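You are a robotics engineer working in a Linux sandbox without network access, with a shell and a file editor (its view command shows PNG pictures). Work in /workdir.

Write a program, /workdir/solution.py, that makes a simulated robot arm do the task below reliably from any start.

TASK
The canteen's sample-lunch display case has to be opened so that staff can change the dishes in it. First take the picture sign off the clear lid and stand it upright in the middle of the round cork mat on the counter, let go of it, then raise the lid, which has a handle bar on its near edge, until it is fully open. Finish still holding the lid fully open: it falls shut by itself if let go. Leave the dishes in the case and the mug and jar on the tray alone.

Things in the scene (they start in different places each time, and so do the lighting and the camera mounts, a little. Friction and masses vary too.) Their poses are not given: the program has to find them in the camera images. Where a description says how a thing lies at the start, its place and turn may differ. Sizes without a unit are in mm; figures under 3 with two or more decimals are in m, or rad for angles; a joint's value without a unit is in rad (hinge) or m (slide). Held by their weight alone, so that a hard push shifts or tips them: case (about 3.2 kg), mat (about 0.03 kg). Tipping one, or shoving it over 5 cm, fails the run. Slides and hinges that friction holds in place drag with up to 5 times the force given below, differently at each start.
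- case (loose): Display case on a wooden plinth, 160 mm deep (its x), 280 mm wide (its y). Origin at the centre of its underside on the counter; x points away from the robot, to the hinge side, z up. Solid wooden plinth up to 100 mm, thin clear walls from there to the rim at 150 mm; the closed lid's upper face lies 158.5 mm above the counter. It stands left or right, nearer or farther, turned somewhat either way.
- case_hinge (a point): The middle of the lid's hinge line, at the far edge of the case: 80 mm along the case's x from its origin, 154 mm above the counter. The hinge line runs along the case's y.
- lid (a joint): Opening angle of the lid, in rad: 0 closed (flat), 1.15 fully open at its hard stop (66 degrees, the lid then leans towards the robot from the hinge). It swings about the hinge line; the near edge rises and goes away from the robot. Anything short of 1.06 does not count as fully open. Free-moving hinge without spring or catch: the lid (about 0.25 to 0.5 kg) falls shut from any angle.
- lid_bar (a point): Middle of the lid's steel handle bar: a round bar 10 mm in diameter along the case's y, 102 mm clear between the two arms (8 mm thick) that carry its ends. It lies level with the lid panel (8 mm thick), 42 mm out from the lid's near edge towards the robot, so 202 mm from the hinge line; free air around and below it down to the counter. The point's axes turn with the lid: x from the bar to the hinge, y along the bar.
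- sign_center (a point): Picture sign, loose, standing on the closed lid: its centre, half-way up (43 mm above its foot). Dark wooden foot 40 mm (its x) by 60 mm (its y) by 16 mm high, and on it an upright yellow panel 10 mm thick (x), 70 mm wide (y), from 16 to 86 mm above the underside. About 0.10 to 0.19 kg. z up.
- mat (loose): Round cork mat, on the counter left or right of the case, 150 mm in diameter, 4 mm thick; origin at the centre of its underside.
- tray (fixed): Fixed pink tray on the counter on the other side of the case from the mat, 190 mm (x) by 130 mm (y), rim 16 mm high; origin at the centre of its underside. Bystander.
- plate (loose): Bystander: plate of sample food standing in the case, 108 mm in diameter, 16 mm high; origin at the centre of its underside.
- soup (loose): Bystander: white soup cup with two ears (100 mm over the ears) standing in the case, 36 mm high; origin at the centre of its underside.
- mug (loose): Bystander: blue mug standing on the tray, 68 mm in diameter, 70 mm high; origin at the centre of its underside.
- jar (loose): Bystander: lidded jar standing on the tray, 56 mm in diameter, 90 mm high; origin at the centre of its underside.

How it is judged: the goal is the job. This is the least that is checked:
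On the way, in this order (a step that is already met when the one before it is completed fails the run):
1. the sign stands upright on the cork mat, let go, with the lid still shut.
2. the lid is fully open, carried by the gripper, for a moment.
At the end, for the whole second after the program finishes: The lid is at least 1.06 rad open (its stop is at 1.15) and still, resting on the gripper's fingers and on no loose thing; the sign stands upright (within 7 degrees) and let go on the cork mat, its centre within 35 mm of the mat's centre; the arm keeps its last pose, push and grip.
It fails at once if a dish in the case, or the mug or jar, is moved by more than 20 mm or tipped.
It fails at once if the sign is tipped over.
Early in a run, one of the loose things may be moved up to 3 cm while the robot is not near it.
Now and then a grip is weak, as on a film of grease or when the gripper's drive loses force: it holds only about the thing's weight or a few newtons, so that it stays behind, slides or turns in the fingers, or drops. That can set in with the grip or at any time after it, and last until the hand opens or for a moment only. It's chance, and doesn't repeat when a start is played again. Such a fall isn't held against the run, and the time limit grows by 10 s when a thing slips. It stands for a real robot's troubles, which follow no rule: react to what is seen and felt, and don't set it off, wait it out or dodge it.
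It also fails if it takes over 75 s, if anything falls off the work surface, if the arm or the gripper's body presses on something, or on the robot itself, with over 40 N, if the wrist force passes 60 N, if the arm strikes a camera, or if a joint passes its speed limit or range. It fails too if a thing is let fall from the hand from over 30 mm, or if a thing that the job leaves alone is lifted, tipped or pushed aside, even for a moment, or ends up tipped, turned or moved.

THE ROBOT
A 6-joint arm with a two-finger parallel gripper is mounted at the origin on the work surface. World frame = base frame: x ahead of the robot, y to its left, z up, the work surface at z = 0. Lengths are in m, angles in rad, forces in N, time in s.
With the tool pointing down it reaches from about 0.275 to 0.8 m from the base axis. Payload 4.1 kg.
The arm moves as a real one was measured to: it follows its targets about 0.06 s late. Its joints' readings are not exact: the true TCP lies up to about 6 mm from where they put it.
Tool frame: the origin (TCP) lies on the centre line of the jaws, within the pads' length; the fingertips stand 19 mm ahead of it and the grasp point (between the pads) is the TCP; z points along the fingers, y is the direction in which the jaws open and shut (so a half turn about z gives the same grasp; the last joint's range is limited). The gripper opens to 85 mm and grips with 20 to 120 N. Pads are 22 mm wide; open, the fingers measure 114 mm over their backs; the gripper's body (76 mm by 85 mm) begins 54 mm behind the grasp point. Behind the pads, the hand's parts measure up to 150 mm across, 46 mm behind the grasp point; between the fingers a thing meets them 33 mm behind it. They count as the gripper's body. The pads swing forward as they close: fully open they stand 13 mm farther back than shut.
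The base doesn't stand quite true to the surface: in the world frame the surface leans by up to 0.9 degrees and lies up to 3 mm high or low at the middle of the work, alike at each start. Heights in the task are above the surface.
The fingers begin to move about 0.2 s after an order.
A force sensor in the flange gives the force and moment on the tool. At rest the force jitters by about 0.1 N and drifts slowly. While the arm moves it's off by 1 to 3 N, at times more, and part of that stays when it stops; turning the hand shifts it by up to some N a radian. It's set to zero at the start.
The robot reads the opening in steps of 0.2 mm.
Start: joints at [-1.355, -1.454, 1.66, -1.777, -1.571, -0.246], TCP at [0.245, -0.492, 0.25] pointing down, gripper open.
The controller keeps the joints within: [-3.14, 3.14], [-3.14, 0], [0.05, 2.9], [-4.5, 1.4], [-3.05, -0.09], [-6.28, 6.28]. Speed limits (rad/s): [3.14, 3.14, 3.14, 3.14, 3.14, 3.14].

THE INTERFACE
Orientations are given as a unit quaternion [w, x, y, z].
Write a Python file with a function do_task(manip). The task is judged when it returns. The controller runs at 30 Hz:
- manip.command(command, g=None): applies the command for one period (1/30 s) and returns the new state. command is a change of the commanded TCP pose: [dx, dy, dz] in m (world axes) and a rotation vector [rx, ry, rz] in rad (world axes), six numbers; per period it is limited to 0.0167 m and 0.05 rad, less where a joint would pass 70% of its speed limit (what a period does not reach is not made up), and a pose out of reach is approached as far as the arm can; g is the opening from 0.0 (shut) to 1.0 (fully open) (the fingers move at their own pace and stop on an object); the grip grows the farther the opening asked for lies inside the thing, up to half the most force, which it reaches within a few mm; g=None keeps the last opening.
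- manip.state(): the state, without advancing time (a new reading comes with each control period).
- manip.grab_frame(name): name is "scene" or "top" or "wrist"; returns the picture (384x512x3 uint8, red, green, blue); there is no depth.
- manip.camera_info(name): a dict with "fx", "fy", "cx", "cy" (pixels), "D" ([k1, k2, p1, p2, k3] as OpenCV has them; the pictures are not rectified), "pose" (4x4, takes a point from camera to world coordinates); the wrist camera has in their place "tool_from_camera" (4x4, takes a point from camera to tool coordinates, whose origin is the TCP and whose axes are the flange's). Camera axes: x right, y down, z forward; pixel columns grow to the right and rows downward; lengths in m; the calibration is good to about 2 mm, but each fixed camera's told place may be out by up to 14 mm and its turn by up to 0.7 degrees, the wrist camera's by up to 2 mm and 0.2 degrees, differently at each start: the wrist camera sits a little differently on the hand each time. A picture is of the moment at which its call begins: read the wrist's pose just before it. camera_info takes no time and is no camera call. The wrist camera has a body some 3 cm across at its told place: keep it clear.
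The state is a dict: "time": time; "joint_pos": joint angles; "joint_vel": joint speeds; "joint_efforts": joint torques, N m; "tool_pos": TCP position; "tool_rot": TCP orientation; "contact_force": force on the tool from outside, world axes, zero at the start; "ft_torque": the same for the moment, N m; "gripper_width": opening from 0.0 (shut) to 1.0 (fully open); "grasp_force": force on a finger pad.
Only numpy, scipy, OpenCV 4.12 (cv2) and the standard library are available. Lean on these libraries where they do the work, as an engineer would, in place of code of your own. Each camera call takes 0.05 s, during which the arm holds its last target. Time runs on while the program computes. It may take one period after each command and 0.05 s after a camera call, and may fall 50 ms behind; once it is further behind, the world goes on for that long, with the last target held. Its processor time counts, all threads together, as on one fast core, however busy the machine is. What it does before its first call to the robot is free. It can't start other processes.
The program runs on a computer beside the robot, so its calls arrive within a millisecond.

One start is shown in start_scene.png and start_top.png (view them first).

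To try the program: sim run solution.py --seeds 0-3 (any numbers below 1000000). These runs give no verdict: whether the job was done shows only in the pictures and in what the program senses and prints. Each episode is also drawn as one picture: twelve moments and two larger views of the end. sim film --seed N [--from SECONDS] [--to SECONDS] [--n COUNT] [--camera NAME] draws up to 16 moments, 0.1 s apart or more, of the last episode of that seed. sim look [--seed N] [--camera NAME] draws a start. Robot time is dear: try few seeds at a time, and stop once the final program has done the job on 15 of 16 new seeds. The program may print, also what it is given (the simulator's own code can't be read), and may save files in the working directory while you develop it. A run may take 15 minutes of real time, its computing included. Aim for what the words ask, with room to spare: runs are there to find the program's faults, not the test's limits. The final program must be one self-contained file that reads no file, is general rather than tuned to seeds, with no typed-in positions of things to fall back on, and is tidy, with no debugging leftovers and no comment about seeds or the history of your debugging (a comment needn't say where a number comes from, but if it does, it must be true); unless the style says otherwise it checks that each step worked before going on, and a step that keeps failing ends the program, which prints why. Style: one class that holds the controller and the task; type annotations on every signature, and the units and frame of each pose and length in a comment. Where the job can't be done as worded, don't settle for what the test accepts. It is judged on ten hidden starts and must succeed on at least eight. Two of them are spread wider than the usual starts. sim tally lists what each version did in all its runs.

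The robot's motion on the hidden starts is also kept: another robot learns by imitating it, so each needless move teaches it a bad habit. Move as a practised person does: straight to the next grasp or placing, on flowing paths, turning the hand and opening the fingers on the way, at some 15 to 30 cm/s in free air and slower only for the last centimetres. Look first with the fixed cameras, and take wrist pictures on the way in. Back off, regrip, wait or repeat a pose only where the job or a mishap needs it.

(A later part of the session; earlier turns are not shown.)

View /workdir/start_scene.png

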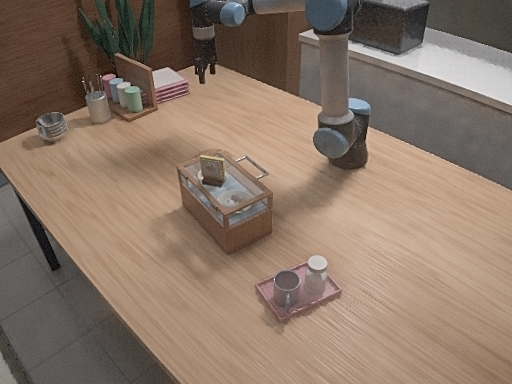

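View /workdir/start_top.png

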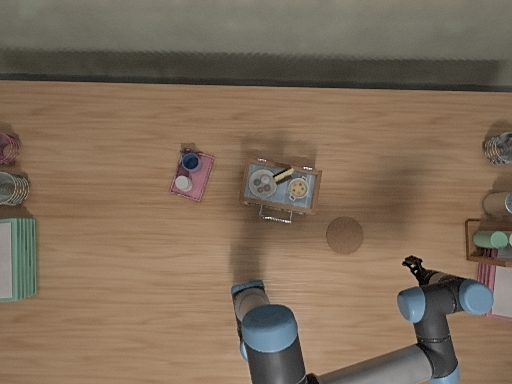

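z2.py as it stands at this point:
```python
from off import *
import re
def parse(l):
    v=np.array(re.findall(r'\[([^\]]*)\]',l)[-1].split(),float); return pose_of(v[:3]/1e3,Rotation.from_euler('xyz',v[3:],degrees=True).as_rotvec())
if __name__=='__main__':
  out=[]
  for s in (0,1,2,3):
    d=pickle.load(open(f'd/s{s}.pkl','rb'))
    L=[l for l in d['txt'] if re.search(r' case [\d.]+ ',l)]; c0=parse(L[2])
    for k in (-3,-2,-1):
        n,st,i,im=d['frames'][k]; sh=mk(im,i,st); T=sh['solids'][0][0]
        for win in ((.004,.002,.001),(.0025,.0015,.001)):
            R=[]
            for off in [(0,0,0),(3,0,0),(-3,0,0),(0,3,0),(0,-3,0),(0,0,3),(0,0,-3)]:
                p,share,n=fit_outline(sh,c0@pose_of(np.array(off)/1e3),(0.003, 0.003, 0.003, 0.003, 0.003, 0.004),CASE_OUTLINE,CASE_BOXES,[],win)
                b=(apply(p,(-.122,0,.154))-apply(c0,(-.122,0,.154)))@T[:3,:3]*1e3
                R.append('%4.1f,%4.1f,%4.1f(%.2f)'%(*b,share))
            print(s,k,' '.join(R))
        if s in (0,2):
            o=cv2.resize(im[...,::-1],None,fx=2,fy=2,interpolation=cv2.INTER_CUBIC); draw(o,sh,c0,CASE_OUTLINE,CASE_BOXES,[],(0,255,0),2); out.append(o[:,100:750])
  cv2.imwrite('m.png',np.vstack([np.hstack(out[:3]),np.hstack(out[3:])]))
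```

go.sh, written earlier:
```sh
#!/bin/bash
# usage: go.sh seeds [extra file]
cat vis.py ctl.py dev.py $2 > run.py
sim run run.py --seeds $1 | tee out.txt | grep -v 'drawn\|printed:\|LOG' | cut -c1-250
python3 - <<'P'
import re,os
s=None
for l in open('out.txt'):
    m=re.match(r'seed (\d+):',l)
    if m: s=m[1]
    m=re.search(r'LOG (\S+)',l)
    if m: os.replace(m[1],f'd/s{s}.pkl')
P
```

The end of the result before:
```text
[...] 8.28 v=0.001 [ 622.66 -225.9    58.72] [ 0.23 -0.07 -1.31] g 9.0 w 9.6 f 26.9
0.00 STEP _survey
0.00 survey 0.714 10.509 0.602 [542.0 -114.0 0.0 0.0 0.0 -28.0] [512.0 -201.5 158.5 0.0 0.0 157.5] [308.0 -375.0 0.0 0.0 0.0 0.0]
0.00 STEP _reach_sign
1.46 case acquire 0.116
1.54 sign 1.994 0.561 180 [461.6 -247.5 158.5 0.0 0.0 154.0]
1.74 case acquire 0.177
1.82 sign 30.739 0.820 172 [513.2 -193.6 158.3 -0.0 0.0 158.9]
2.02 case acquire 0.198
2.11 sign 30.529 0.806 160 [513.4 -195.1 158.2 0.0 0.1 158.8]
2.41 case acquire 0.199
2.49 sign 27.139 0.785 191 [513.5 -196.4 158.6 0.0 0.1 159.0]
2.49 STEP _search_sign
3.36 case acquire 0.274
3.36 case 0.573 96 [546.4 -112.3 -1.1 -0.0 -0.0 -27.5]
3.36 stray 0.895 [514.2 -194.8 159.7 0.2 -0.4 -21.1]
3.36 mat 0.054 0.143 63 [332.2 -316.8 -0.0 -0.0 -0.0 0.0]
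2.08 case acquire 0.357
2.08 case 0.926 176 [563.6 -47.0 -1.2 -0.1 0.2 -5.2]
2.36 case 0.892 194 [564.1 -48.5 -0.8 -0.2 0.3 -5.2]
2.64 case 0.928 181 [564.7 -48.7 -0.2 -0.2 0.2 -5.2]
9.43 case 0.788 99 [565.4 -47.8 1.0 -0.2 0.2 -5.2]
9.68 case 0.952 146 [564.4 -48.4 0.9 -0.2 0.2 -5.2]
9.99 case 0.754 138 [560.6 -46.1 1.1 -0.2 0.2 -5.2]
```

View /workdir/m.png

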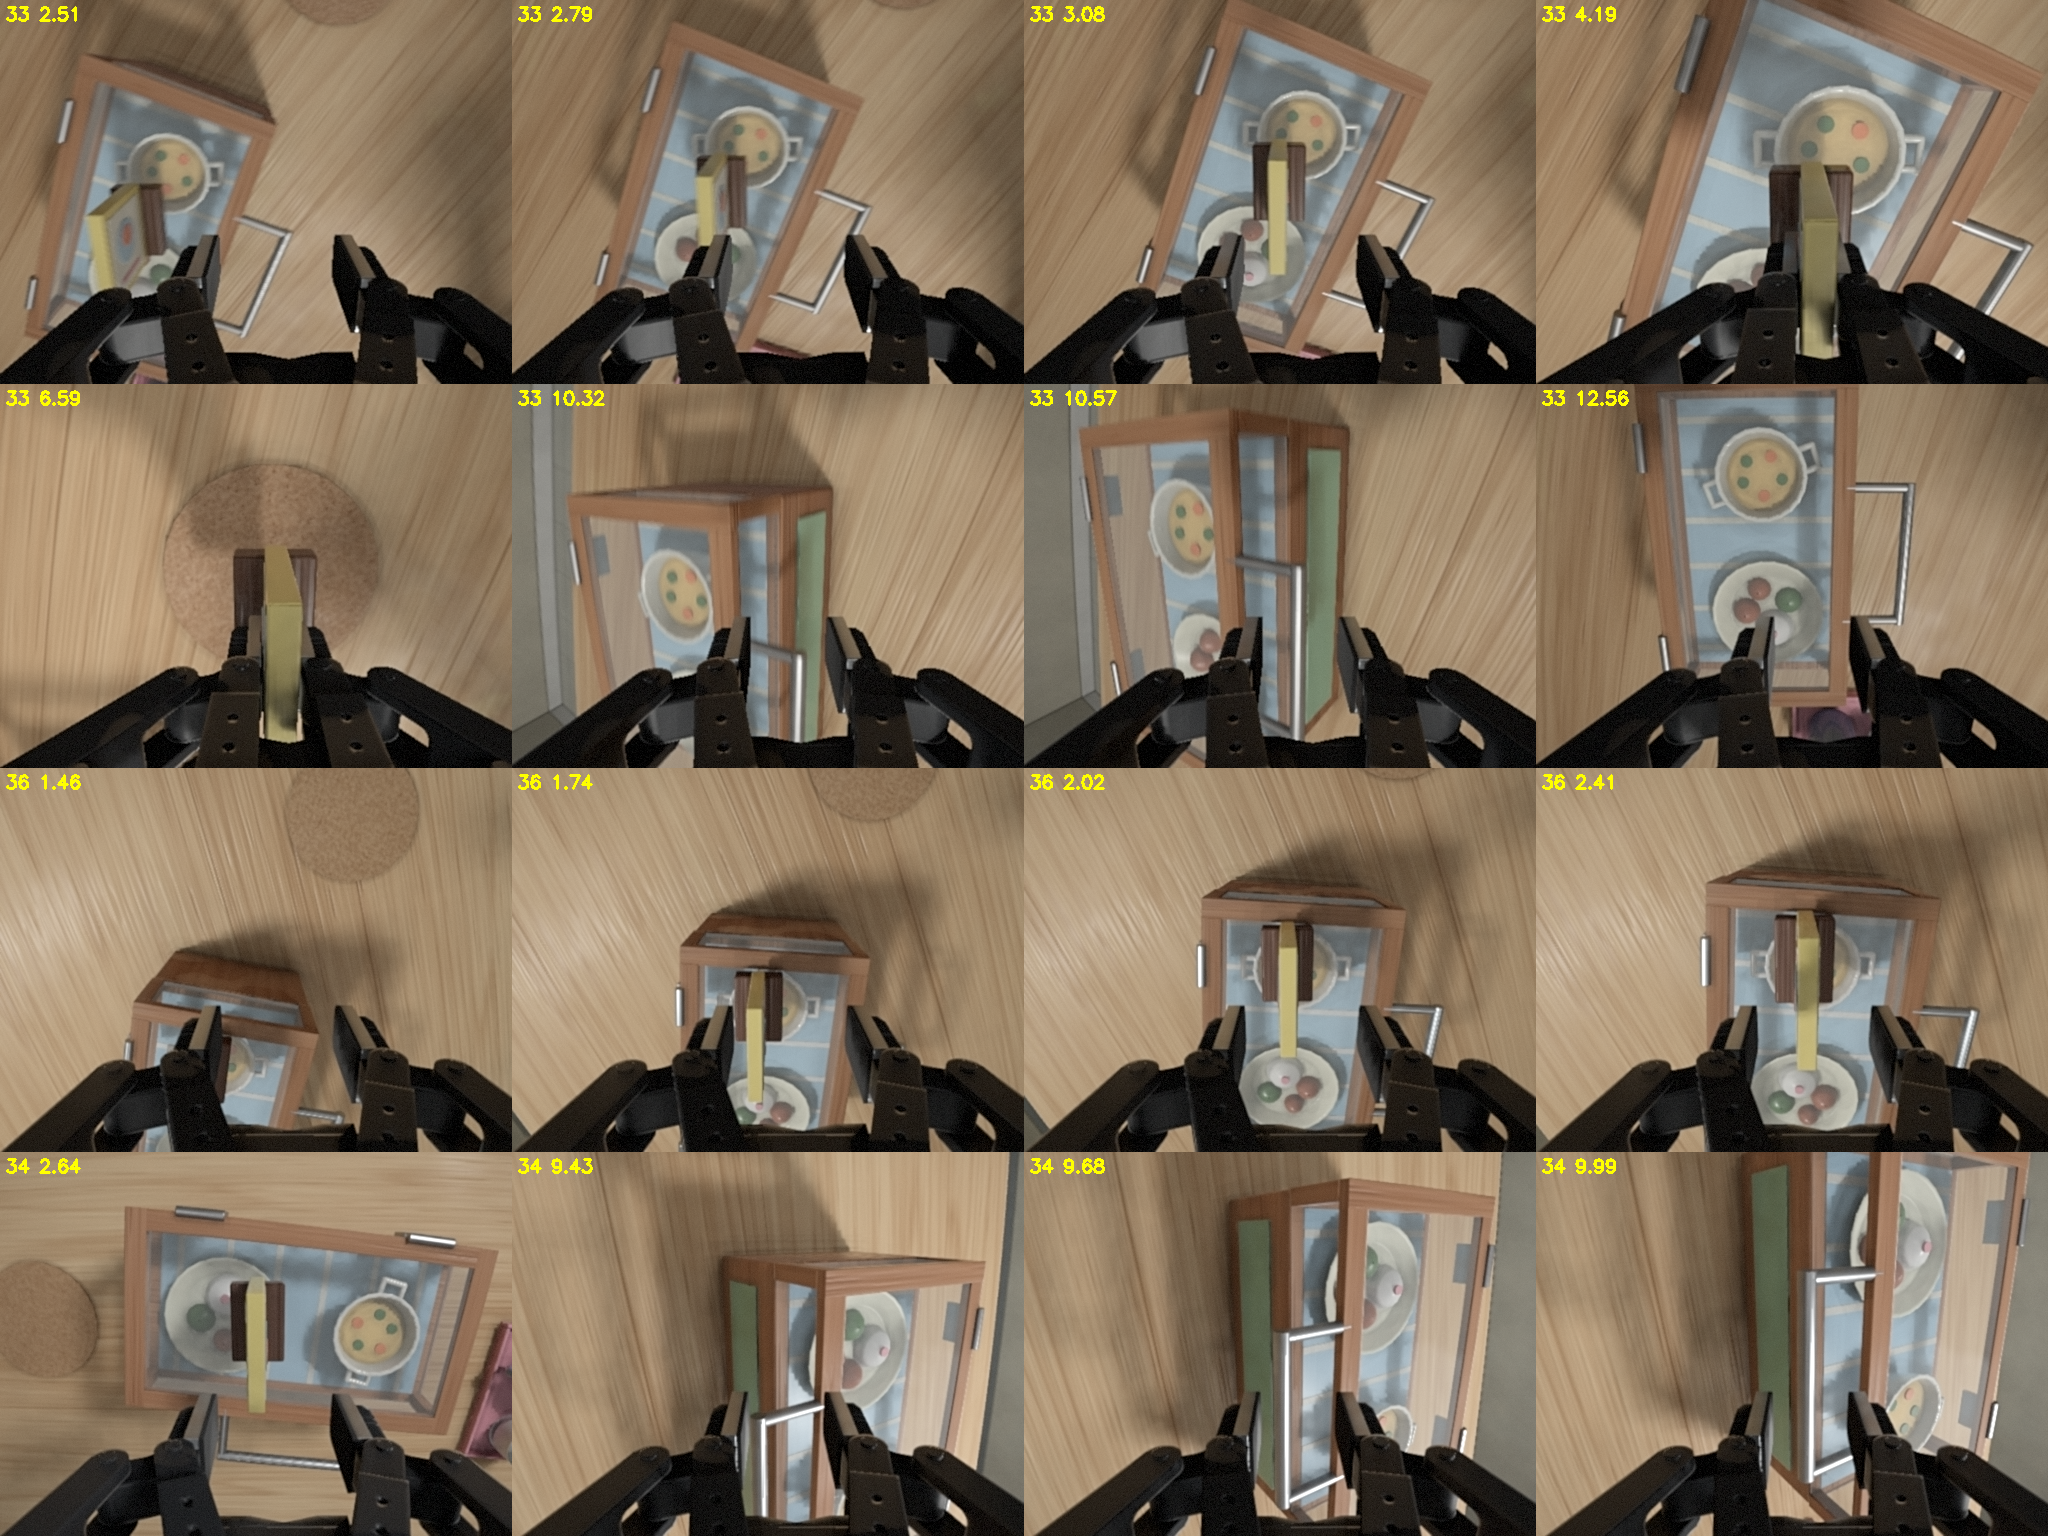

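```bash
cd /workdir; cat > z7.py <<'E'
from z2 import *
out=[]
def P(v): return pose_of(np.array(v[:3])/1e3,np.radians(v[3:]))
for s,k,a,b in ((33,3,[616.5,112,-7.4,0,0,15.8],[619.4,113.2,-1.2,0,0,16.0]),(34,12,[560.6,-46.1,1.1,-.2,.2,-5.2],[564.4,-48.4,.9,-.2,.2,-5.2])):
    d=pickle.load(open(f'd/s{s}.pkl','rb')); n,st,i,im=d['frames'][k]; sh=mk(im,i,st)
    o=cv2.resize(im[...,::-1],None,fx=3,fy=3,interpolation=cv2.INTER_CUBIC)
    for pose,col in ((P(a),(0,0,255)),(P(b),(0,255,0))):
        w=apply(pose,CASE_OUTLINE[:,:3]); px=cv2.projectPoints(apply(np.linalg.inv(sh['pose']),w),np.zeros(3),np.zeros(3),sh['K'],sh['D'])[0][:,0]
        for p in px[visible(sh,w,px,[])]: cv2.circle(o,tuple(np.rint((p+.5)*3-.5).astype(int)),2,col,-1)
        r=fit_outline(sh,pose,(.003,)*5+(.004,),CASE_OUTLINE,CASE_BOXES,[]); print(desc(r[0]),r[1:])
    out.append(o[:,400:1400])
cv2.imwrite('m.png',np.hstack(out))
E
python3 z7.py
```

View /workdir/m.png

```text
[616.4 112.   -8.2   0.   -0.   15.9] (0.7857142857142857, 154)
[618.6 113.2  -1.6  -0.   -0.   16. ] (0.7785234899328859, 149)
[560.6 -46.    1.2  -0.2   0.2  -5.2] (0.7391304347826086, 138)
[563.6 -46.4   1.8  -0.2   0.1  -5.2] (0.6666666666666666, 138)
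```

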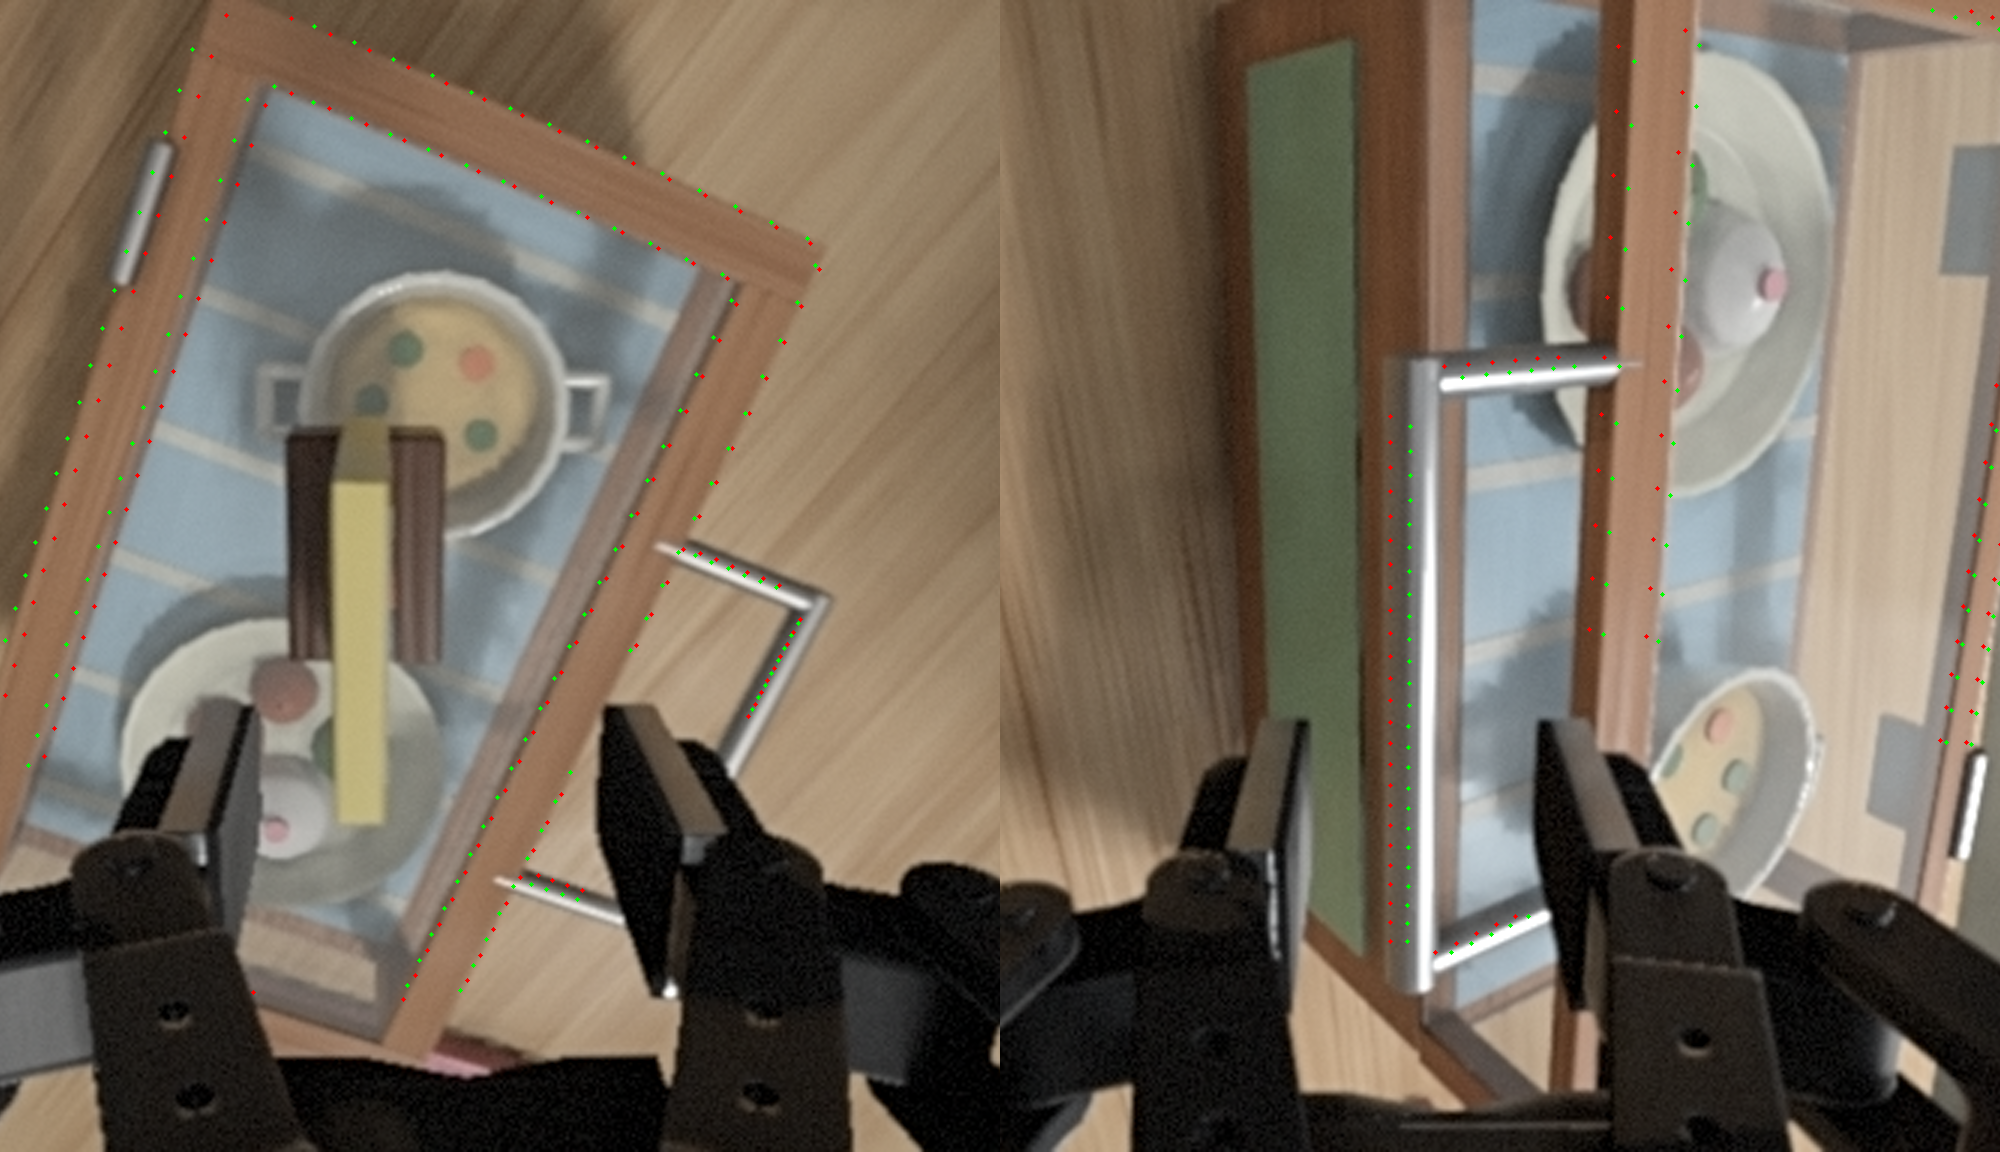

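```bash
cd /workdir; cat > z8.py <<'E'
import os; os.environ['OPENBLAS_NUM_THREADS']='1'
from z2 import *
from multiprocessing import Pool
def flat(rgb,p):
    c=rgb.astype(np.float32); return c*(120/(c.mean(2,keepdims=True)+15))**p
def run(a):
    s,p,pen,zs=a
    d=pickle.load(open(f'd/s{s}.pkl','rb'))
    sv=[l for l in d['txt'] if ' survey 0' in l][0]; P=[parse('['+x+']') for x in re.findall(r'\[([^\]]*)\]',sv)]
    sign=parse([l for l in d['txt'] if re.search(r' sign [\d.]+ ',l)][2]); case=P[0]; ok=False
    W=[f for f in d['frames'] if f[0]=='wrist']; til=[f for f in W if Rotation.from_quat(f[1]['tool_rot'],scalar_first=True).as_matrix()[2,2]>-.92 and f[1]['tool_pos'][2]>.16][:3]
    res=[]
    for k,(n,st,i,im) in enumerate(W[:3]+til):
        sh=mk(im,i,st); sol=[(sign,SIGN_BOXES)] if k<3 else []
        if ok:
            G=[case@pose_of(o) for o in .004*np.array([(0,0,0),(1,0,0),(-1,0,0),(0,1,0),(0,-1,0)])]; sp=(.003,.003,zs,.003,.003,.004)
        else:
            g,sc=find_case_frame(sh,case,.07,sol)
            if sc<.12: res.append(None); continue
            G=[g@pose_of(o) for o in .003*np.array([(0,0,0),(1,0,0),(-1,0,0)])]; sp=(.005,.005,zs,.005,.005,.05)
        s2={**sh,'rgb':flat(im,p)}
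        F=[fit_outline(s2,g,sp,CASE_OUTLINE,CASE_BOXES,sol) for g in G]
        pose,share,n=max(F,key=lambda f:f[1]-ok*pen*1e3*np.linalg.norm((f[0]-case)[[0,2],3]))
        acc=share>.6 and n>55
        if acc: case=pose; ok=True
        res.append((case,share,sh['solids'][0][0],acc))
    if len(res)<6 or res[2] is None: return s,None
    bar=lambda c:apply(c,(-.122,0,.154)); T=res[5][2]
    return s,[r[0][2,3]*1e3 if r else 0 for r in res],[(bar(r[0])-bar(res[2][0]))@T[:3,1]*1e3 for r in res[3:]],[r[1] if r else 0 for r in res]
if __name__=='__main__':
  S=[int(f[3:-4]) for f in glob.glob('d/s*.pkl')]; S=sorted(S)
  with Pool(4) as pool:
    for p,pen,zs in [(0,0,.003),(.5,0,.003),(.75,0,.003),(.9,0,.003),(0,.02,.001),(.5,.02,.001),(.75,.02,.001),(.75,.02,.0005),(.75,0,.001)]:
        R=[r for r in pool.map(run,[(s,p,pen,zs) for s in S]) if r[1] is not None]
        Z=np.array([r[1] for r in R]); Y=np.array([r[2] for r in R]); H=np.array([r[3] for r in R]); ss=np.array([r[0] for r in R])
        j=np.ptp(Y,axis=1)
        print(p,pen,zs,len(R),'z sd %.2f max %.1f'%(Z[:,2:].std(),abs(Z).max()),'| y spread mean %.2f top'%j.mean(),np.sort(j)[-4:],ss[np.argsort(j)[-4:]],'| last y sd %.2f max %.1f'%(Y[:,2].std(),abs(Y[:,2]).max()),'| share %.2f min3 %.2f tiltmin %.2f'%(H[:,2:].mean(),H[:,:3].max(1).min(),H[:,3:5].max(1).min()))
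E
python3 z8.py
```

```text
0 0 0.003 35 z sd 1.61 max 5.1 | y spread mean 1.41 top [3.7 4.1 4.2 5.3] [26 20 34 36] | last y sd 1.35 max 2.9 | share 0.84 min3 0.55 tiltmin 0.69
0.5 0 0.003 35 z sd 1.41 max 4.1 | y spread mean 1.05 top [1.6 1.8 4.6 5.3] [21 10 20 36] | last y sd 1.13 max 2.5 | share 0.84 min3 0.57 tiltmin 0.68
0.75 0 0.003 35 z sd 1.45 max 4.4 | y spread mean 1.23 top [1.5 1.6 5.6 9.6] [15 11 36 16] | last y sd 2.00 max 9.6 | share 0.81 min3 0.55 tiltmin 0.56
0.9 0 0.003 35 z sd 1.32 max 4.4 | y spread mean 0.96 top [1.6 1.9 2.1 3.9] [15  7 19  3] | last y sd 1.07 max 2.6 | share 0.82 min3 0.54 tiltmin 0.56
0 0.02 0.001 35 z sd 0.97 max 3.2 | y spread mean 1.09 top [1.8 2.7 4.3 5.4] [21 15 20 36] | last y sd 1.03 max 2.4 | share 0.84 min3 0.54 tiltmin 0.73
0.5 0.02 0.001 35 z sd 0.92 max 3.2 | y spread mean 1.00 top [1.6 1.7 1.7 4.3] [18 10 15 20] | last y sd 1.55 max 7.3 | share 0.82 min3 0.53 tiltmin 0.67
0.75 0.02 0.001 35 z sd 0.91 max 3.0 | y spread mean 1.19 top [1.6 1.8 2.2 9.6] [15 11 19 16] | last y sd 2.29 max 9.6 | share 0.80 min3 0.53 tiltmin 0.61
0.75 0.02 0.0005 35 z sd 0.34 max 1.2 | y spread mean 0.98 top [1.7 1.7 1.9 2.2] [15 26 30 19] | last y sd 1.55 max 8.2 | share 0.76 min3 0.53 tiltmin 0.51
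0.75 0 0.001 35 z sd 0.92 max 3.0 | y spread mean 1.23 top [1.6 1.8 2.3 9.6] [15 11 19 16] | last y sd 2.20 max 9.6 | share 0.80 min3 0.53 tiltmin 0.61
```

```bash
cd /workdir && cat -n src.py | sed -n 1,520p
```

```bash
cd /workdir && cat -n src.py | sed -n 520,1000p
```

```bash
cd /workdir && cat z8.py; cat go.sh; cat dev.py; cat summ.py; cat show.py; ls d
```

```text
     1	"""Opens the canteen's display case: the sign goes from the lid to the cork mat, then the lid is raised and held.
     2	
     3	The top camera gives rough poses. Wrist pictures taken on the way in refine them, by fitting the things'
     4	known outlines to the picture's edges. The mat and the lid's stop are found by touch.
     5	
     6	Lengths are in m, angles in rad, forces in N, times in s. A pose is a 4x4 matrix that takes points from a
     7	thing's own frame to the frame named with it. "World" is the robot's base frame.
     8	"""
     9	from __future__ import annotations
    10	
    11	import functools
    12	import itertools
    13	import math
    14	from typing import Any, Callable, Optional, Sequence
    15	
    16	import cv2
    17	import numpy as np
    18	from scipy.ndimage import gaussian_filter1d, maximum_filter1d
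    19	from scipy.spatial.transform import Rotation
    20	
    21	Array = np.ndarray
    22	Shot = dict[str, Any]  # a picture with its calibration, see DisplayCaseTask._shoot
    23	Box = tuple[Array, Array]  # lowest and highest corner, m, in the frame of the thing it belongs to
    24	Solid = tuple[Array, Sequence[Box]]  # a thing's world pose and its boxes
    25	Fit = tuple[Array, float, int]  # world pose, share of the visible outline samples on an edge, their number
    26	Step = Callable[[], Any]  # a step of the task; it returns the next one
    27	
    28	# The things, m, each in its own frame (origin at the centre of its underside, z up).
    29	LID_TOP = 0.1585
    30	LID_HALF = np.array([0.080, 0.140])
    31	WINDOW_HALF = LID_HALF - 0.016  # the clear pane inside the lid's wooden frame
    32	HINGE = np.array([0.080, 0.0, 0.154])
    33	BAR_REACH = 0.202  # hinge line to bar
    34	BAR_RADIUS = 0.005
    35	LID_STOP = 1.15  # rad
    36	CASE_BOXES = [(np.array([-0.080, -0.140, 0.0]), np.array([0.080, 0.140, LID_TOP]))]
    37	HANDLE_BOX = (np.array([-0.127, -0.059, 0.149]), np.array([-0.080, 0.059, 0.159]))
    38	SIGN_TOP = 0.086
    39	PANEL_HALF = np.array([0.005, 0.035])
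    40	PANEL_CENTRE = np.array([0.0, 0.0, 0.051])
    41	FOOT_CENTRE = np.array([0.0, 0.0, 0.008])
    42	SIGN_BOXES = [(np.array([-0.020, -0.030, 0.0]), np.array([0.020, 0.030, 0.016])),
    43	              (np.array([-0.005, -0.035, 0.016]), np.array([0.005, 0.035, SIGN_TOP]))]
    44	MAT_TOP = 0.004
    45	MAT_RADIUS = 0.075
    46	
    47	# The robot and how it is driven.
    48	PERIOD = 1 / 30  # s
    49	FULL_GAP = 0.085  # m between the open fingers
    50	WRIST_LENGTH = 0.26  # m from the TCP back to the wrist's centre
    51	TRAVEL_SPEED = 0.28  # m/s
    52	CREEP_SPEED = 0.013  # m/s, when feeling for a contact
    53	ACCELERATION = 0.7  # m/s^2
    54	TURN_SPEED = 1.2  # rad/s
    55	JOINT_SPEED = 1.75  # rad/s, kept below the speed at which the controller shortens commands
    56	COMPLIANCE = 2.5e-5  # m per period and N, how the hand gives way while it holds the bar
    57	BUMP = 15.0  # N, a sudden force that ends a move
    58	TRIES = 4  # a step that fails this often ends the program
    59	
    60	# The grips, m.
    61	GRIP_HEIGHT = SIGN_TOP - 0.025  # TCP above the sign's underside
    62	PANEL_GAP, PANEL_PINCH = 0.048, 0.009  # finger gap asked for on the way to the panel, and on it
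    63	BAR_GAP, BAR_PINCH = 0.032, 0.0083  # the same for the bar
    64	BAR_ROLL = 0.006  # how far the bar rolls along the lower pad per rad of the lid
    65	
    66	STRESS_HUE = np.float32(3.0 * np.eye(3) - 2.0 / 3.0)  # weighs hue over brightness, so that shadows count for little
    67	
    68	
    69	# ---------------------------------------------------------------- geometry
    70	
    71	def pose_of(position: Sequence[float], rotvec: Sequence[float] = (0.0, 0.0, 0.0)) -> Array:
    72	    """Pose from a position (m) and a rotation vector (rad), both in the parent frame."""
    73	    pose = np.eye(4)
    74	    pose[:3, :3] = Rotation.from_rotvec(np.array(rotvec, float)).as_matrix()
    75	    pose[:3, 3] = position
    76	    return pose
    77	
    78	
    79	def hand_down(position: Sequence[float], heading: float) -> Array:
    80	    """Pose of the tool pointing down at `position` (m), its x axis at `heading` (rad), both in the parent frame."""
    81	    return pose_of(position, (0, 0, heading)) @ pose_of((0, 0, 0), (math.pi, 0, 0))
    82	
    83	
    84	def apply(pose: Array, points: Any) -> Array:
    85	    """Points (m) of the pose's own frame, in its parent frame."""
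    86	    return np.asarray(points) @ pose[:3, :3].T + pose[:3, 3]
    87	
    88	
    89	def yaw_of(pose: Array) -> float:
    90	    """Heading (rad) of the pose's x axis about its parent frame's z."""
    91	    return math.atan2(pose[1, 0], pose[0, 0])
    92	
    93	
    94	def wrapped(angle: float) -> float:
    95	    """The same angle (rad) within -pi to pi."""
    96	    return math.remainder(angle, 2 * math.pi)
    97	
    98	
    99	def difference(new: Array, old: Array) -> Array:
   100	    """Shift (m) and rotation vector (rad), in the parent frame's axes, that take one pose to another."""
   101	    return np.r_[new[:3, 3] - old[:3, 3], Rotation.from_matrix(new[:3, :3] @ old[:3, :3].T).as_rotvec()]
   102	
   103	
   104	def moved(pose: Array, shift: Any = (0.0, 0.0, 0.0), turn: Any = (0.0, 0.0, 0.0)) -> Array:
   105	    """A pose after a shift (m) and a turn about its own origin (rotation vector, rad), in the parent frame's axes."""
   106	    result = pose_of(pose[:3, 3] + shift, turn)
   107	    result[:3, :3] = result[:3, :3] @ pose[:3, :3]
   108	    return result
   109	
   110	
   111	def corners_of(box: Box) -> Array:
   112	    """The eight corners (m) of a box, in the box's frame."""
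   113	    return np.array(list(itertools.product(*zip(*box))))
   114	
   115	
   116	# ---------------------------------------------------------------- shapes
   117	# An outline has one row per sample: point (m), unit tangent, and the signed radius (m) by which
   118	# the flank of a round rod lies off the point; all in the thing's own frame.
   119	
   120	def line(start: Any, end: Any, spacing: float, radius: float = 0.0) -> Array:
   121	    """Outline of a straight edge, or of one flank of a rod, with samples at most about `spacing` (m) apart."""
   122	    span = np.subtract(end, start)
   123	    count = max(round(np.linalg.norm(span) / spacing), 6)
   124	    points = start + np.outer((np.arange(count) + 0.5) / count, span)
   125	    return np.c_[points, np.tile(span / np.linalg.norm(span), (count, 1)), np.full(count, radius)]
   126	
   127	
   128	def case_outline() -> Array:
   129	    """Outer and inner edge of the shut lid's frame, and the flanks of the bar and its arms."""
   130	    parts, bar_x, bar_z = [], HINGE[0] - BAR_REACH, HINGE[2]
   131	    for side in (-1, 1):
   132	        for half_x, half_y in (LID_HALF, WINDOW_HALF):
   133	            parts.append(line((side * half_x, -half_y, LID_TOP), (side * half_x, half_y, LID_TOP), 0.010))
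   134	            parts.append(line((-half_x, side * half_y, LID_TOP), (half_x, side * half_y, LID_TOP), 0.010))
   135	        parts.append(line((bar_x, -0.050, bar_z), (bar_x, 0.050, bar_z), 0.004, side * BAR_RADIUS))
   136	        for arm_y in (-0.055, 0.055):
   137	            parts.append(line((bar_x + 0.008, arm_y, bar_z), (-0.084, arm_y, bar_z), 0.006, side * 0.004))
   138	    return np.vstack(parts)
   139	
   140	
   141	def sign_outline() -> Array:
   142	    """The edges of the sign's foot and panel."""
   143	    return np.vstack([line(start, end, 0.004) for box in SIGN_BOXES
   144	                      for start, end in itertools.combinations(corners_of(box), 2) if np.sum(start != end) == 1])
   145	
   146	
   147	def mat_outline() -> Array:
   148	    """The upper rim of the mat."""
   149	    angle = np.linspace(0.0, 2 * math.pi, 150, endpoint=False)
   150	    cos, sin, zero = np.cos(angle), np.sin(angle), np.zeros_like(angle)
   151	    return np.c_[MAT_RADIUS * cos, MAT_RADIUS * sin, zero + MAT_TOP, -sin, cos, zero, zero]
   152	
   153	
   154	CASE_OUTLINE, SIGN_OUTLINE, MAT_OUTLINE = case_outline(), sign_outline(), mat_outline()
   155	
   156	
   157	def set_on(sign: Array, place: Any) -> Array:
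   158	    """A world pose of the sign, shifted so that its lowest point is level with, and its panel over, `place` (m)."""
   159	    lowest = min(apply(sign, corners_of(box))[:, 2].min() for box in SIGN_BOXES)
   160	    return moved(sign, place - np.r_[apply(sign, PANEL_CENTRE)[:2], lowest])
   161	
   162	
   163	def sign_rests() -> list[Array]:
   164	    """Poses in which the sign can rest on a floor through the origin.
   165	
   166	    They are upright, on a face, and on its side with the panel plumb or leaning either way on the foot.
   167	    """
   168	    on_face = pose_of((0, 0, 0), (0, math.pi / 2 + math.atan2(0.015, 0.070), 0))
   169	    on_side = [pose_of((0, 0, 0), (math.pi / 2, 0, 0)) @ pose_of((0, 0, 0), (0, 0, way * math.atan2(0.005, 0.015)))
   170	               for way in (-1, 0, 1)]
   171	    return [set_on(pose, np.zeros(3)) for pose in (np.eye(4), on_face, *on_side)]
   172	
   173	
   174	def hand_boxes(gap: float) -> list[Box]:
   175	    """What the hand may hide from the wrist camera at a finger gap (m): palm, fingers and links, in the tool frame."""
   176	    boxes = [(np.array([-0.016, -0.045, -0.100]), np.array([0.016, 0.045, -0.052]))]
   177	    for side in (-1, 1):
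   178	        for half_x, inner, outer, front in ((0.014, gap / 2 - 0.002, gap / 2 + 0.018, 0.021),
   179	                                            (0.020, gap / 2 + 0.003, 0.080, -0.020)):
   180	            low_y, high_y = sorted((side * inner, side * outer))
   181	            boxes.append((np.array([-half_x, low_y, -0.100]), np.array([half_x, high_y, front])))
   182	    return boxes
   183	
   184	
   185	def hand_balls(gap: float, tilt: float) -> Array:
   186	    """Balls round the fingers, links, body, camera and wrist: centre and radius, m, in the tool frame.
   187	
   188	    `gap` (m) is the fingers'. The more the hand is tilted (`tilt`, rad), the lower the wrist's joints may hang.
   189	    """
   190	    pairs = [(0, side * y, z, radius) for side in (-1, 1)
   191	             for y, z, radius in ((gap / 2 + 0.007, -0.004, 0.017), (gap / 4 + 0.030, -0.046, 0.031))]
   192	    return np.array([*pairs, (0, 0, -0.09, 0.051), (0.074, 0, -0.124, 0.030), (0, 0, -0.17, 0.058),
   193	                     (0, 0, -WRIST_LENGTH, 0.08 + 0.1 * math.sin(tilt))])
   194	
   195	
   196	# ---------------------------------------------------------------- vision
   197	
   198	def unhidden(eye: Array, points: Array, solids: Sequence[Solid]) -> Array:
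   199	    """Which world points (m, one per row) have no solid between them and the `eye` (world, m)."""
   200	    free = np.ones(len(points), bool)
   201	    for pose, boxes in solids:
   202	        origin = (eye - pose[:3, 3]) @ pose[:3, :3]
   203	        rays = pose[:3, :3].T @ (points - eye).T + 1e-9
   204	        for low, high in boxes:  # shrunk a little, so that a box does not hide its own near edges
   205	            first, second = (low + 2e-4 - origin)[:, None] / rays, (high - 2e-4 - origin)[:, None] / rays
   206	            enter, leave = np.minimum(first, second).max(0), np.maximum(first, second).min(0)
   207	            free &= (enter > leave) | (enter > 1.0) | (leave < 0.0)
   208	    return free
   209	
   210	
   211	def visible(shot: Shot, points: Array, pixels: Array, solids: Sequence[Solid]) -> Array:
   212	    """Which world points (m), falling on `pixels`, are in the picture and hidden by neither the hand nor a solid."""
   213	    eye, (rows, columns) = shot["pose"][:3, 3], shot["rgb"].shape[:2]
   214	    seen = np.all((pixels > 3) & (pixels < (columns - 4, rows - 4)), axis=-1)
   215	    seen &= (points - eye) @ shot["pose"][:3, 2] > 0.6 * np.linalg.norm(points - eye, axis=-1)
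   216	    seen[seen] = unhidden(eye, points[seen], [*shot["solids"], *solids])
   217	    return seen
   218	
   219	
   220	def plan_view(shot: Shot, centre: Array, half: Sequence[float], cell: float,
   221	              solids: Sequence[Solid] = ()) -> tuple[Array, Array, Array]:
   222	    """The picture laid on the level plane through `centre` (world, m), `half` (m) to either side in x and y.
   223	
   224	    Returns the colours, the world point of each cell (`cell` m apart; columns along x) and which are visible.
   225	    """
   226	    eye, count = shot["pose"][:3, 3], (np.asarray(half) / cell).astype(int)
   227	    world_from_cell = np.c_[cell * np.eye(3, 2), centre - np.r_[count * cell, 0.0]]
   228	    columns, rows = np.meshgrid(np.arange(2 * count[0] + 1.0), np.arange(2 * count[1] + 1.0))
   229	    points = np.dstack([columns, rows, np.ones_like(rows)]) @ world_from_cell.T
   230	    ray_from_cell = shot["pose"][:3, :3].T @ (world_from_cell - np.outer(eye, (0, 0, 1)))
   231	    pixels, _ = cv2.initUndistortRectifyMap(shot["K"], shot["D"], np.linalg.inv(ray_from_cell), np.eye(3),
   232	                                            rows.shape[::-1], cv2.CV_32FC2)
   233	    smooth = cv2.GaussianBlur(shot["rgb"], (0, 0), 0.35 * cell * shot["K"][0, 0] / np.linalg.norm(centre - eye))
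   234	    colours = cv2.remap(smooth, pixels, None, cv2.INTER_LINEAR, borderMode=cv2.BORDER_REPLICATE)
   235	    return colours.astype(np.float32), points, visible(shot, points, pixels, solids)
   236	
   237	
   238	def yellowness(colours: Array) -> Array:
   239	    """High for the sign's panel, low for wood and cork."""
   240	    red, green, blue = cv2.split(colours)
   241	    return np.minimum(red, green) - blue - 1.5 * abs(red - green)
   242	
   243	
   244	def correlate(image: Array, kernel: Array) -> Array:
   245	    """The kernel's response at each cell of a plan view."""
   246	    return cv2.filter2D(image, -1, kernel, borderType=cv2.BORDER_CONSTANT)
   247	
   248	
   249	def match_patch(feature: Array, cell: float, yaws: Sequence[float], half: Array, rim: float) -> Array:
   250	    """For each yaw (rad) and cell (m wide), how far a rectangle (`half`, m) stands out from the `rim` (m) round it."""
   251	    count = int(np.linalg.norm(half + rim) / cell) + 1
   252	    x, y = np.meshgrid(*2 * [np.arange(-count, count + 1) * cell])
   253	    scores = []
   254	    for yaw in yaws:
   255	        cos, sin = math.cos(yaw), math.sin(yaw)
   256	        outside = np.maximum(abs(x * cos + y * sin) - half[0], abs(y * cos - x * sin) - half[1])
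   257	        patch = np.clip(0.5 - outside / cell, 0, 1)
   258	        ring = np.clip(0.5 - (outside - rim) / cell, 0, 1) - patch
   259	        scores.append(correlate(feature, patch / patch.sum() - ring / ring.sum()))
   260	    return np.array(scores)
   261	
   262	
   263	def match_outline(colours: Array, seen: Array, cell: float, yaws: Sequence[float],
   264	                  outline: Array) -> tuple[Array, Array]:
   265	    """For each yaw (rad) and cell (m wide), how well a flat outline runs along a plan view's edges, -1 to 1.
< truncated lines 266-311 >
...(points - centre, axis=-1) < reach), points, yaws, LID_TOP)
   312	
   313	
   314	def find_sign(shot: Shot, centre: Array, reach: float, yaws: Sequence[float]) -> tuple[Array, float]:
   315	    """World pose of the upright sign from its yellow top, within `reach` (m) of `centre` (world, m); and a score."""
   316	    cell = 0.0025
   317	    colours, points, seen = plan_view(shot, centre + (0, 0, SIGN_TOP), (reach + 0.03, reach + 0.03), cell)
   318	    yellow = np.clip(yellowness(colours), 0, None) * seen
   319	    return best_match(match_patch(yellow, cell, yaws, PANEL_HALF, 0.009), points, yaws, SIGN_TOP)
   320	
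   321	
   322	def find_mat(shot: Shot, centre: Array, half: Sequence[float], solids: Sequence[Solid]) -> tuple[Array, float]:
   323	    """World pose of the mat, a plain disc, searched `half` (m) about `centre` (world, m); and a score."""
   324	    cell = 0.003
   325	    colours, points, seen = plan_view(shot, centre + (0, 0, MAT_TOP), np.add(half, MAT_RADIUS), cell, solids)
   326	    rim, clutter = match_outline(colours, seen, cell, [0.0], MAT_OUTLINE)
   327	    size = 2 * int(0.88 * MAT_RADIUS / cell) + 1
   328	    disc = cv2.getStructuringElement(cv2.MORPH_ELLIPSE, (size, size))
   329	    inside = np.all(abs(points - centre)[..., :2] < half, axis=-1)
   330	    return best_match((rim - correlate(clutter, disc / disc.sum())) * inside, points, [0.0], MAT_TOP)
   331	
   332	
   333	def nearest_edges(image: Array, pixels: Array, tangent: Array, normal: Array, width: float) -> tuple[Array, Array]:
   334	    """For each pixel, the offset (pixels) along its normal to a strong edge some `width` near; and a trust, 0 to 1."""
   335	    offsets = np.arange(-2 * width - 2, 2 * width + 2.1, 0.5)
   336	    probes = pixels[:, None] + normal[:, None] * offsets[:, None]
   337	    profile = sum(cv2.remap(image, np.float32(probes + step * tangent[:, None]), None, cv2.INTER_LINEAR,
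   338	                            borderMode=cv2.BORDER_REPLICATE) for step in (-2, 0, 2))
   339	    profile = (profile / (profile.mean(axis=1, keepdims=True) + 30.0)) @ STRESS_HUE
   340	    strength = np.linalg.norm(gaussian_filter1d(profile, 1.6, axis=1, order=1), axis=2)
   341	    peaks = strength * (strength >= maximum_filter1d(strength, 5, axis=1))
   342	    chosen = np.argmax(peaks * np.exp(-0.5 * (offsets / width) ** 2), axis=1)
   343	    peak = strength[np.arange(len(chosen)), chosen]
   344	    return offsets[chosen], peak ** 2 / (peak ** 2 + 0.025 ** 2)
   345	
   346	
   347	def fit_outline(shot: Shot, guess: Array, spread: Sequence[float], outline: Array, own_boxes: Sequence[Box],
   348	                solids: Sequence[Solid], pivot: Sequence[float] = (0.0, 0.0, 0.0)) -> Fit:
   349	    """Refines a guessed world pose until the outline lies on the picture's edges.
   350	
   351	    `spread` is the guess's uncertainty along and about its own axes (m, rad), at its own point `pivot` (m).
   352	    """
   353	    pose, camera, image = guess, shot["pose"], shot["rgb"].astype(np.float32)
   354	    at_pivot = np.kron(np.eye(2), guess[:3, :3].T)
   355	    at_pivot[:3, 3:] = np.cross(pivot, np.eye(3)) @ guess[:3, :3].T
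   356	    prior = at_pivot.T / np.square(spread) @ at_pivot
   357	    for window in (0.003, 0.0015, 0.0008):  # m at the thing: how far each round looks for an edge
   358	        world = apply(pose, outline[:, :3])
   359	        local = apply(np.linalg.inv(camera), world)
   360	        pixels, jacobian = cv2.projectPoints(local, np.zeros(3), np.zeros(3), shot["K"], shot["D"])
   361	        keep = visible(shot, world, pixels[:, 0], [(pose, own_boxes), *solids])
   362	        if keep.sum() < 20:
   363	            return guess, 0.0, 0
   364	        by_point = jacobian[:, 3:6].reshape(-1, 2, 3)[keep] @ camera[:3, :3].T  # pixels per m of world shift
   365	        tangent = np.einsum("nij,nj->ni", by_point, outline[keep, 3:6] @ pose[:3, :3].T)
   366	        tangent /= np.linalg.norm(tangent, axis=1, keepdims=True)
   367	        normal = np.c_[-tangent[:, 1], tangent[:, 0]]
   368	        slope = np.einsum("ni,nij->nj", normal, by_point)
   369	        flanks = pixels[keep, 0] + normal * outline[keep, 6:] * np.linalg.norm(slope, axis=1, keepdims=True)
   370	        width = max(window * shot["K"][0, 0] / np.median(local[keep, 2]), 1.5)
   371	        found, trust = nearest_edges(image, flanks, tangent, normal, width)
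   372	
   373	        design = np.c_[slope, np.cross(world[keep] - pose[:3, 3], slope)]
   374	        drift, change = difference(pose, guess), np.zeros(6)
   375	        for scale in np.geomspace(width, max(0.25 * width, 0.8), 4):  # least squares that shuts out stray edges
   376	            weighted = design.T * (0.25 * trust / (1 + ((found - design @ change) / scale) ** 2) ** 2)
   377	            change = np.linalg.solve(weighted @ design + prior, weighted @ found - prior @ drift)
   378	        pose = moved(pose, change[:3], change[3:])
   379	    return pose, float(np.mean((abs(found - design @ change) < 1.25) & (trust > 0.3))), len(found)
   380	
   381	
   382	def best_fit(shot: Shot, guesses: Sequence[Array], spread: Sequence[float], outline: Array, own_boxes: Sequence[Box],
   383	             solids: Sequence[Solid], pivot: Sequence[float] = (0.0, 0.0, 0.0)) -> Fit:
   384	    """The best fit_outline from several guessed world poses, as close parallel edges can mislead a single one."""
   385	    return max((fit_outline(shot, guess, spread, outline, own_boxes, solids, pivot) for guess in guesses),
   386	               key=lambda fit: fit[1] * min(fit[2], 60))
   387	
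   388	
   389	def find_stray_sign(shot: Shot, floors: Sequence[Array], solids: Sequence[Solid]) -> tuple[Array, float]:
   390	    """World pose of the sign, standing or fallen, on the level of and near one of `floors` (world points, m).
   391	
   392	    At the yellowest place, every way of resting and every heading is tried for a yellow rim and a dark foot;
   393	    the likeliest are fitted to the edges. Also returns a score.
   394	    """
   395	    colours = cv2.GaussianBlur(cv2.undistort(shot["rgb"], shot["K"], shot["D"]), (0, 0), 1.5).astype(np.float32)
   396	    yellow, brightness = yellowness(colours), colours.max(axis=2)
   397	    evidence = np.clip(np.dstack([(0.75 - brightness / np.median(brightness)) / 0.2,
   398	                                  (yellow - max(np.median(yellow), 0.0) - 3.0) / 15.0]), 0, 1)
   399	    edge = SIGN_OUTLINE[::4, :3]
   400	    on_panel = np.all((edge > SIGN_BOXES[1][0] - 1e-6) & (edge < SIGN_BOXES[1][1] + 1e-6), axis=1)
   401	    marks = edge + 0.002 * np.sign(np.where(on_panel[:, None], PANEL_CENTRE, FOOT_CENTRE) - edge)
   402	    shifts = 0.006 * np.array(list(itertools.product(range(-6, 7), range(-6, 7), [0])))
   403	    eye, to_pixels = shot["pose"][:3, 3], shot["K"] @ shot["pose"][:3, :3].T
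   404	    candidates = []  # score so far, colour match, world pose
   405	    for floor, resting in itertools.product(floors, sign_rests()):
   406	        view, points, seen = plan_view(shot, floor + apply(resting, PANEL_CENTRE), (0.25, 0.25), 0.005, solids)
   407	        yellow = yellowness(view)
   408	        mass = cv2.GaussianBlur(np.clip(yellow - max(np.median(yellow), 0.0) - 8.0, 0, None) * seen, (0, 0), 5.0)
   409	        place = np.r_[points.reshape(-1, 3)[np.argmax(mass), :2], floor[2]]
   410	        for yaw in np.radians(np.arange(0, 360, 10)):
   411	            pose = pose_of(place, (0, 0, yaw)) @ resting
   412	            shown = unhidden(eye, apply(pose, edge), [(pose, SIGN_BOXES)])
   413	            rays = (apply(pose, marks[shown]) - eye) @ to_pixels.T + (shifts @ to_pixels.T)[:, None]
   414	            values = cv2.remap(evidence, np.float32(rays[..., :2] / rays[..., 2:]), None, cv2.INTER_LINEAR)
   415	            match = values[:, ~on_panel[shown], 0].mean(axis=1) * values[:, on_panel[shown], 1].mean(axis=1)
   416	            candidates.append((match.max(), match.max(), moved(pose, shifts[np.argmax(match)])))
   417	    nudges = 0.003 * np.array([(0, 0, 0), (1, 0, 0), (-1, 0, 0), (0, 1, 0), (0, -1, 0)])
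   418	    for kept, tries in ((24, 1), (5, 5)):
   419	        likeliest, candidates = sorted(candidates, key=lambda candidate: -candidate[0])[:kept], []
   420	        for _, colour, guess in likeliest:
   421	            upward = abs(guess[2, :3])
   422	            spread = np.r_[0.006 - 0.004 * upward, 0.02 + 0.1 * upward]
   423	            pose, share, count = best_fit(shot, [moved(guess, nudge) for nudge in nudges[:tries]], spread,
   424	                                          SIGN_OUTLINE, SIGN_BOXES, solids, PANEL_CENTRE)
   425	            candidates.append((share * min(count / 110, 1.0) * min(colour / 0.15, 1.0), colour, pose))
   426	    score, _, pose = max(candidates, key=lambda candidate: candidate[0])
   427	    return pose, score
   428	
   429	
   430	# ---------------------------------------------------------------- paths
   431	
   432	def rounded_path(corners: Sequence[Array], cuts: Sequence[float]) -> Array:
   433	    """Points about 1 mm apart along a polyline (world, m) whose inner corners are cut `cuts` (m) back."""
   434	    pieces, blend = [corners[0][None]], np.linspace(0, 1, 40)[:, None]
   435	    for corner, following, cut in zip(corners[1:], corners[2:], cuts):
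   436	        entry, leave = (leg * min(1.0, cut / (np.linalg.norm(leg) + 1e-9))
   437	                        for leg in (pieces[-1][-1] - corner, following - corner))
   438	        pieces.append(corner + (1 - blend) ** 2 * entry + blend ** 2 * leave)
   439	    points = np.vstack([*pieces, corners[-1]])
   440	    along = np.r_[0.0, np.cumsum(np.linalg.norm(np.diff(points, axis=0), axis=1))]
   441	    stations = np.linspace(0.0, along[-1], max(int(along[-1] / 0.001), 20))
   442	    return np.column_stack([np.interp(stations, along, axis) for axis in points.T])
   443	
   444	
   445	def timed_stations(limit: Array, spacing: float) -> Array:
   446	    """The (fractional) station reached in each period, given the stations' speed limits (m/s) and spacing (m)."""
   447	    gain = 2 * ACCELERATION * spacing * np.arange(len(limit))
   448	    squared = np.r_[0.0, limit[1:-1] ** 2, 0.0]
   449	    squared = np.minimum.accumulate(squared - gain) + gain
   450	    squared = np.minimum.accumulate((squared + gain)[::-1])[::-1] - gain
   451	    speed = np.sqrt(np.maximum(squared, 0.0))
   452	    times = np.r_[0.0, np.cumsum(2 * spacing / (speed[1:] + speed[:-1]))]
   453	    stations = np.interp(np.arange(-3 * PERIOD, times[-1] + 5 * PERIOD, PERIOD), times, np.arange(len(limit)))
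   454	    return np.convolve(stations, np.full(5, 0.2), "valid")
   455	
   456	
   457	def timed_course(points: Array, turn: Array, straight: tuple[float, float], feel: float) -> tuple[Array, Array]:
   458	    """Spreads a turn (rotation vector, rad, world axes) over a path of even stations (world, m) and times it.
   459	
   460	    `straight` and `feel` are as for DisplayCaseTask._glide. Returns a row per station (shift from the
   461	    start, m; turn so far, rad; length left, m) and the station reached in each period.
   462	    """
   463	    angle = np.linalg.norm(turn)
   464	    length = max(np.linalg.norm(np.diff(points, axis=0), axis=1).sum(), 0.02 * angle, 1e-4)
   465	    along, spacing = np.linspace(0.0, length, len(points), retstep=True)
   466	    before, after = np.minimum(straight, 0.4 * length)
   467	    share = np.clip((along - before) / (length - before - after), 0.0, 1.0)
   468	    turned = share * share * (3 - 2 * share)
   469	    bend = gaussian_filter1d(np.linalg.norm(np.gradient(np.gradient(points, axis=0), axis=0), axis=1), 3)
   470	    approach = (CREEP_SPEED if feel else 0.05) + 3.0 * np.maximum(length - along - feel, 0.0)
   471	    limit = np.minimum.reduce([np.minimum(TRAVEL_SPEED, approach),
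   472	                               spacing * np.sqrt(ACCELERATION / (bend + 1e-12)),
   473	                               spacing * TURN_SPEED / (np.gradient(turned) * angle + 1e-12)])
   474	    return np.c_[points - points[0], np.outer(turned, turn), length - along], timed_stations(limit, spacing)
   475	
   476	
   477	# ---------------------------------------------------------------- controller and task
   478	
   479	class DisplayCaseTask:
   480	    """Controller and task. Each step of the task checks its result and returns the step that follows."""
   481	
   482	    def __init__(self, manip: Any) -> None:
   483	        self.manip = manip
   484	        self.state: dict[str, Any] = manip.state()
   485	        self.target = self._tool()  # commanded TCP pose, world
   486	        self.gap = FULL_GAP  # commanded finger gap, m
   487	        self.steady_force = np.zeros(3)  # running mean of the wrist force, N, world axes
   488	        self.camera_offset = np.zeros(3)  # correction to the wrist camera's told place, m, tool frame
   489	        self.jobs: list[Callable[[], None]] = []  # picture work still to do, one piece a period
   490	        self.case = np.eye(4)  # world pose
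   491	        self.mat = np.eye(4)  # world pose
   492	        self.sign = np.eye(4)  # world pose while it is not in the hand
   493	        self.held: Optional[Array] = None  # the sign's pose in the tool frame while it is in the hand
   494	        self.held_bias = np.eye(4)  # the gripped sign's apparent pose in its own frame
   495	        self.confirmed: set[str] = set()  # what the wrist camera has measured
   496	        self.side = 1.0  # at the bar, the wrist camera is towards the case's +y (1) or -y (-1)
   497	        self.lean = 0.0  # rad, how far the hand leans from upright towards the robot at the bar
   498	        self.setbacks: dict[str, int] = {}
   499	
   500	    # ------------------------------------------------------------ feeling and moving
   501	
   502	    def _tool(self) -> Array:
   503	        """Measured TCP pose, world."""
   504	        turn = Rotation.from_quat(self.state["tool_rot"], scalar_first=True)
   505	        return pose_of(self.state["tool_pos"], turn.as_rotvec())
   506	
   507	    def _width(self) -> float:
   508	        """Measured finger gap, m."""
   509	        return self.state["gripper_width"] * FULL_GAP
   510	
   511	    def _jolt(self) -> Array:
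   512	        """The wrist force less its running mean, which takes out the sensor's drift; N, world axes."""
   513	        return self.state["contact_force"] - self.steady_force
   514	
   515	    def _empty(self) -> bool:
   516	        """Whether the fingers have closed on nothing."""
   517	        return self.state["grasp_force"] < 0.2 and self._width() < self.gap + 0.0004
   518	
   519	    def _step(self, pose: Array) -> None:
   520	        """Commands a world pose for one period, and does one piece of pending picture work."""
```

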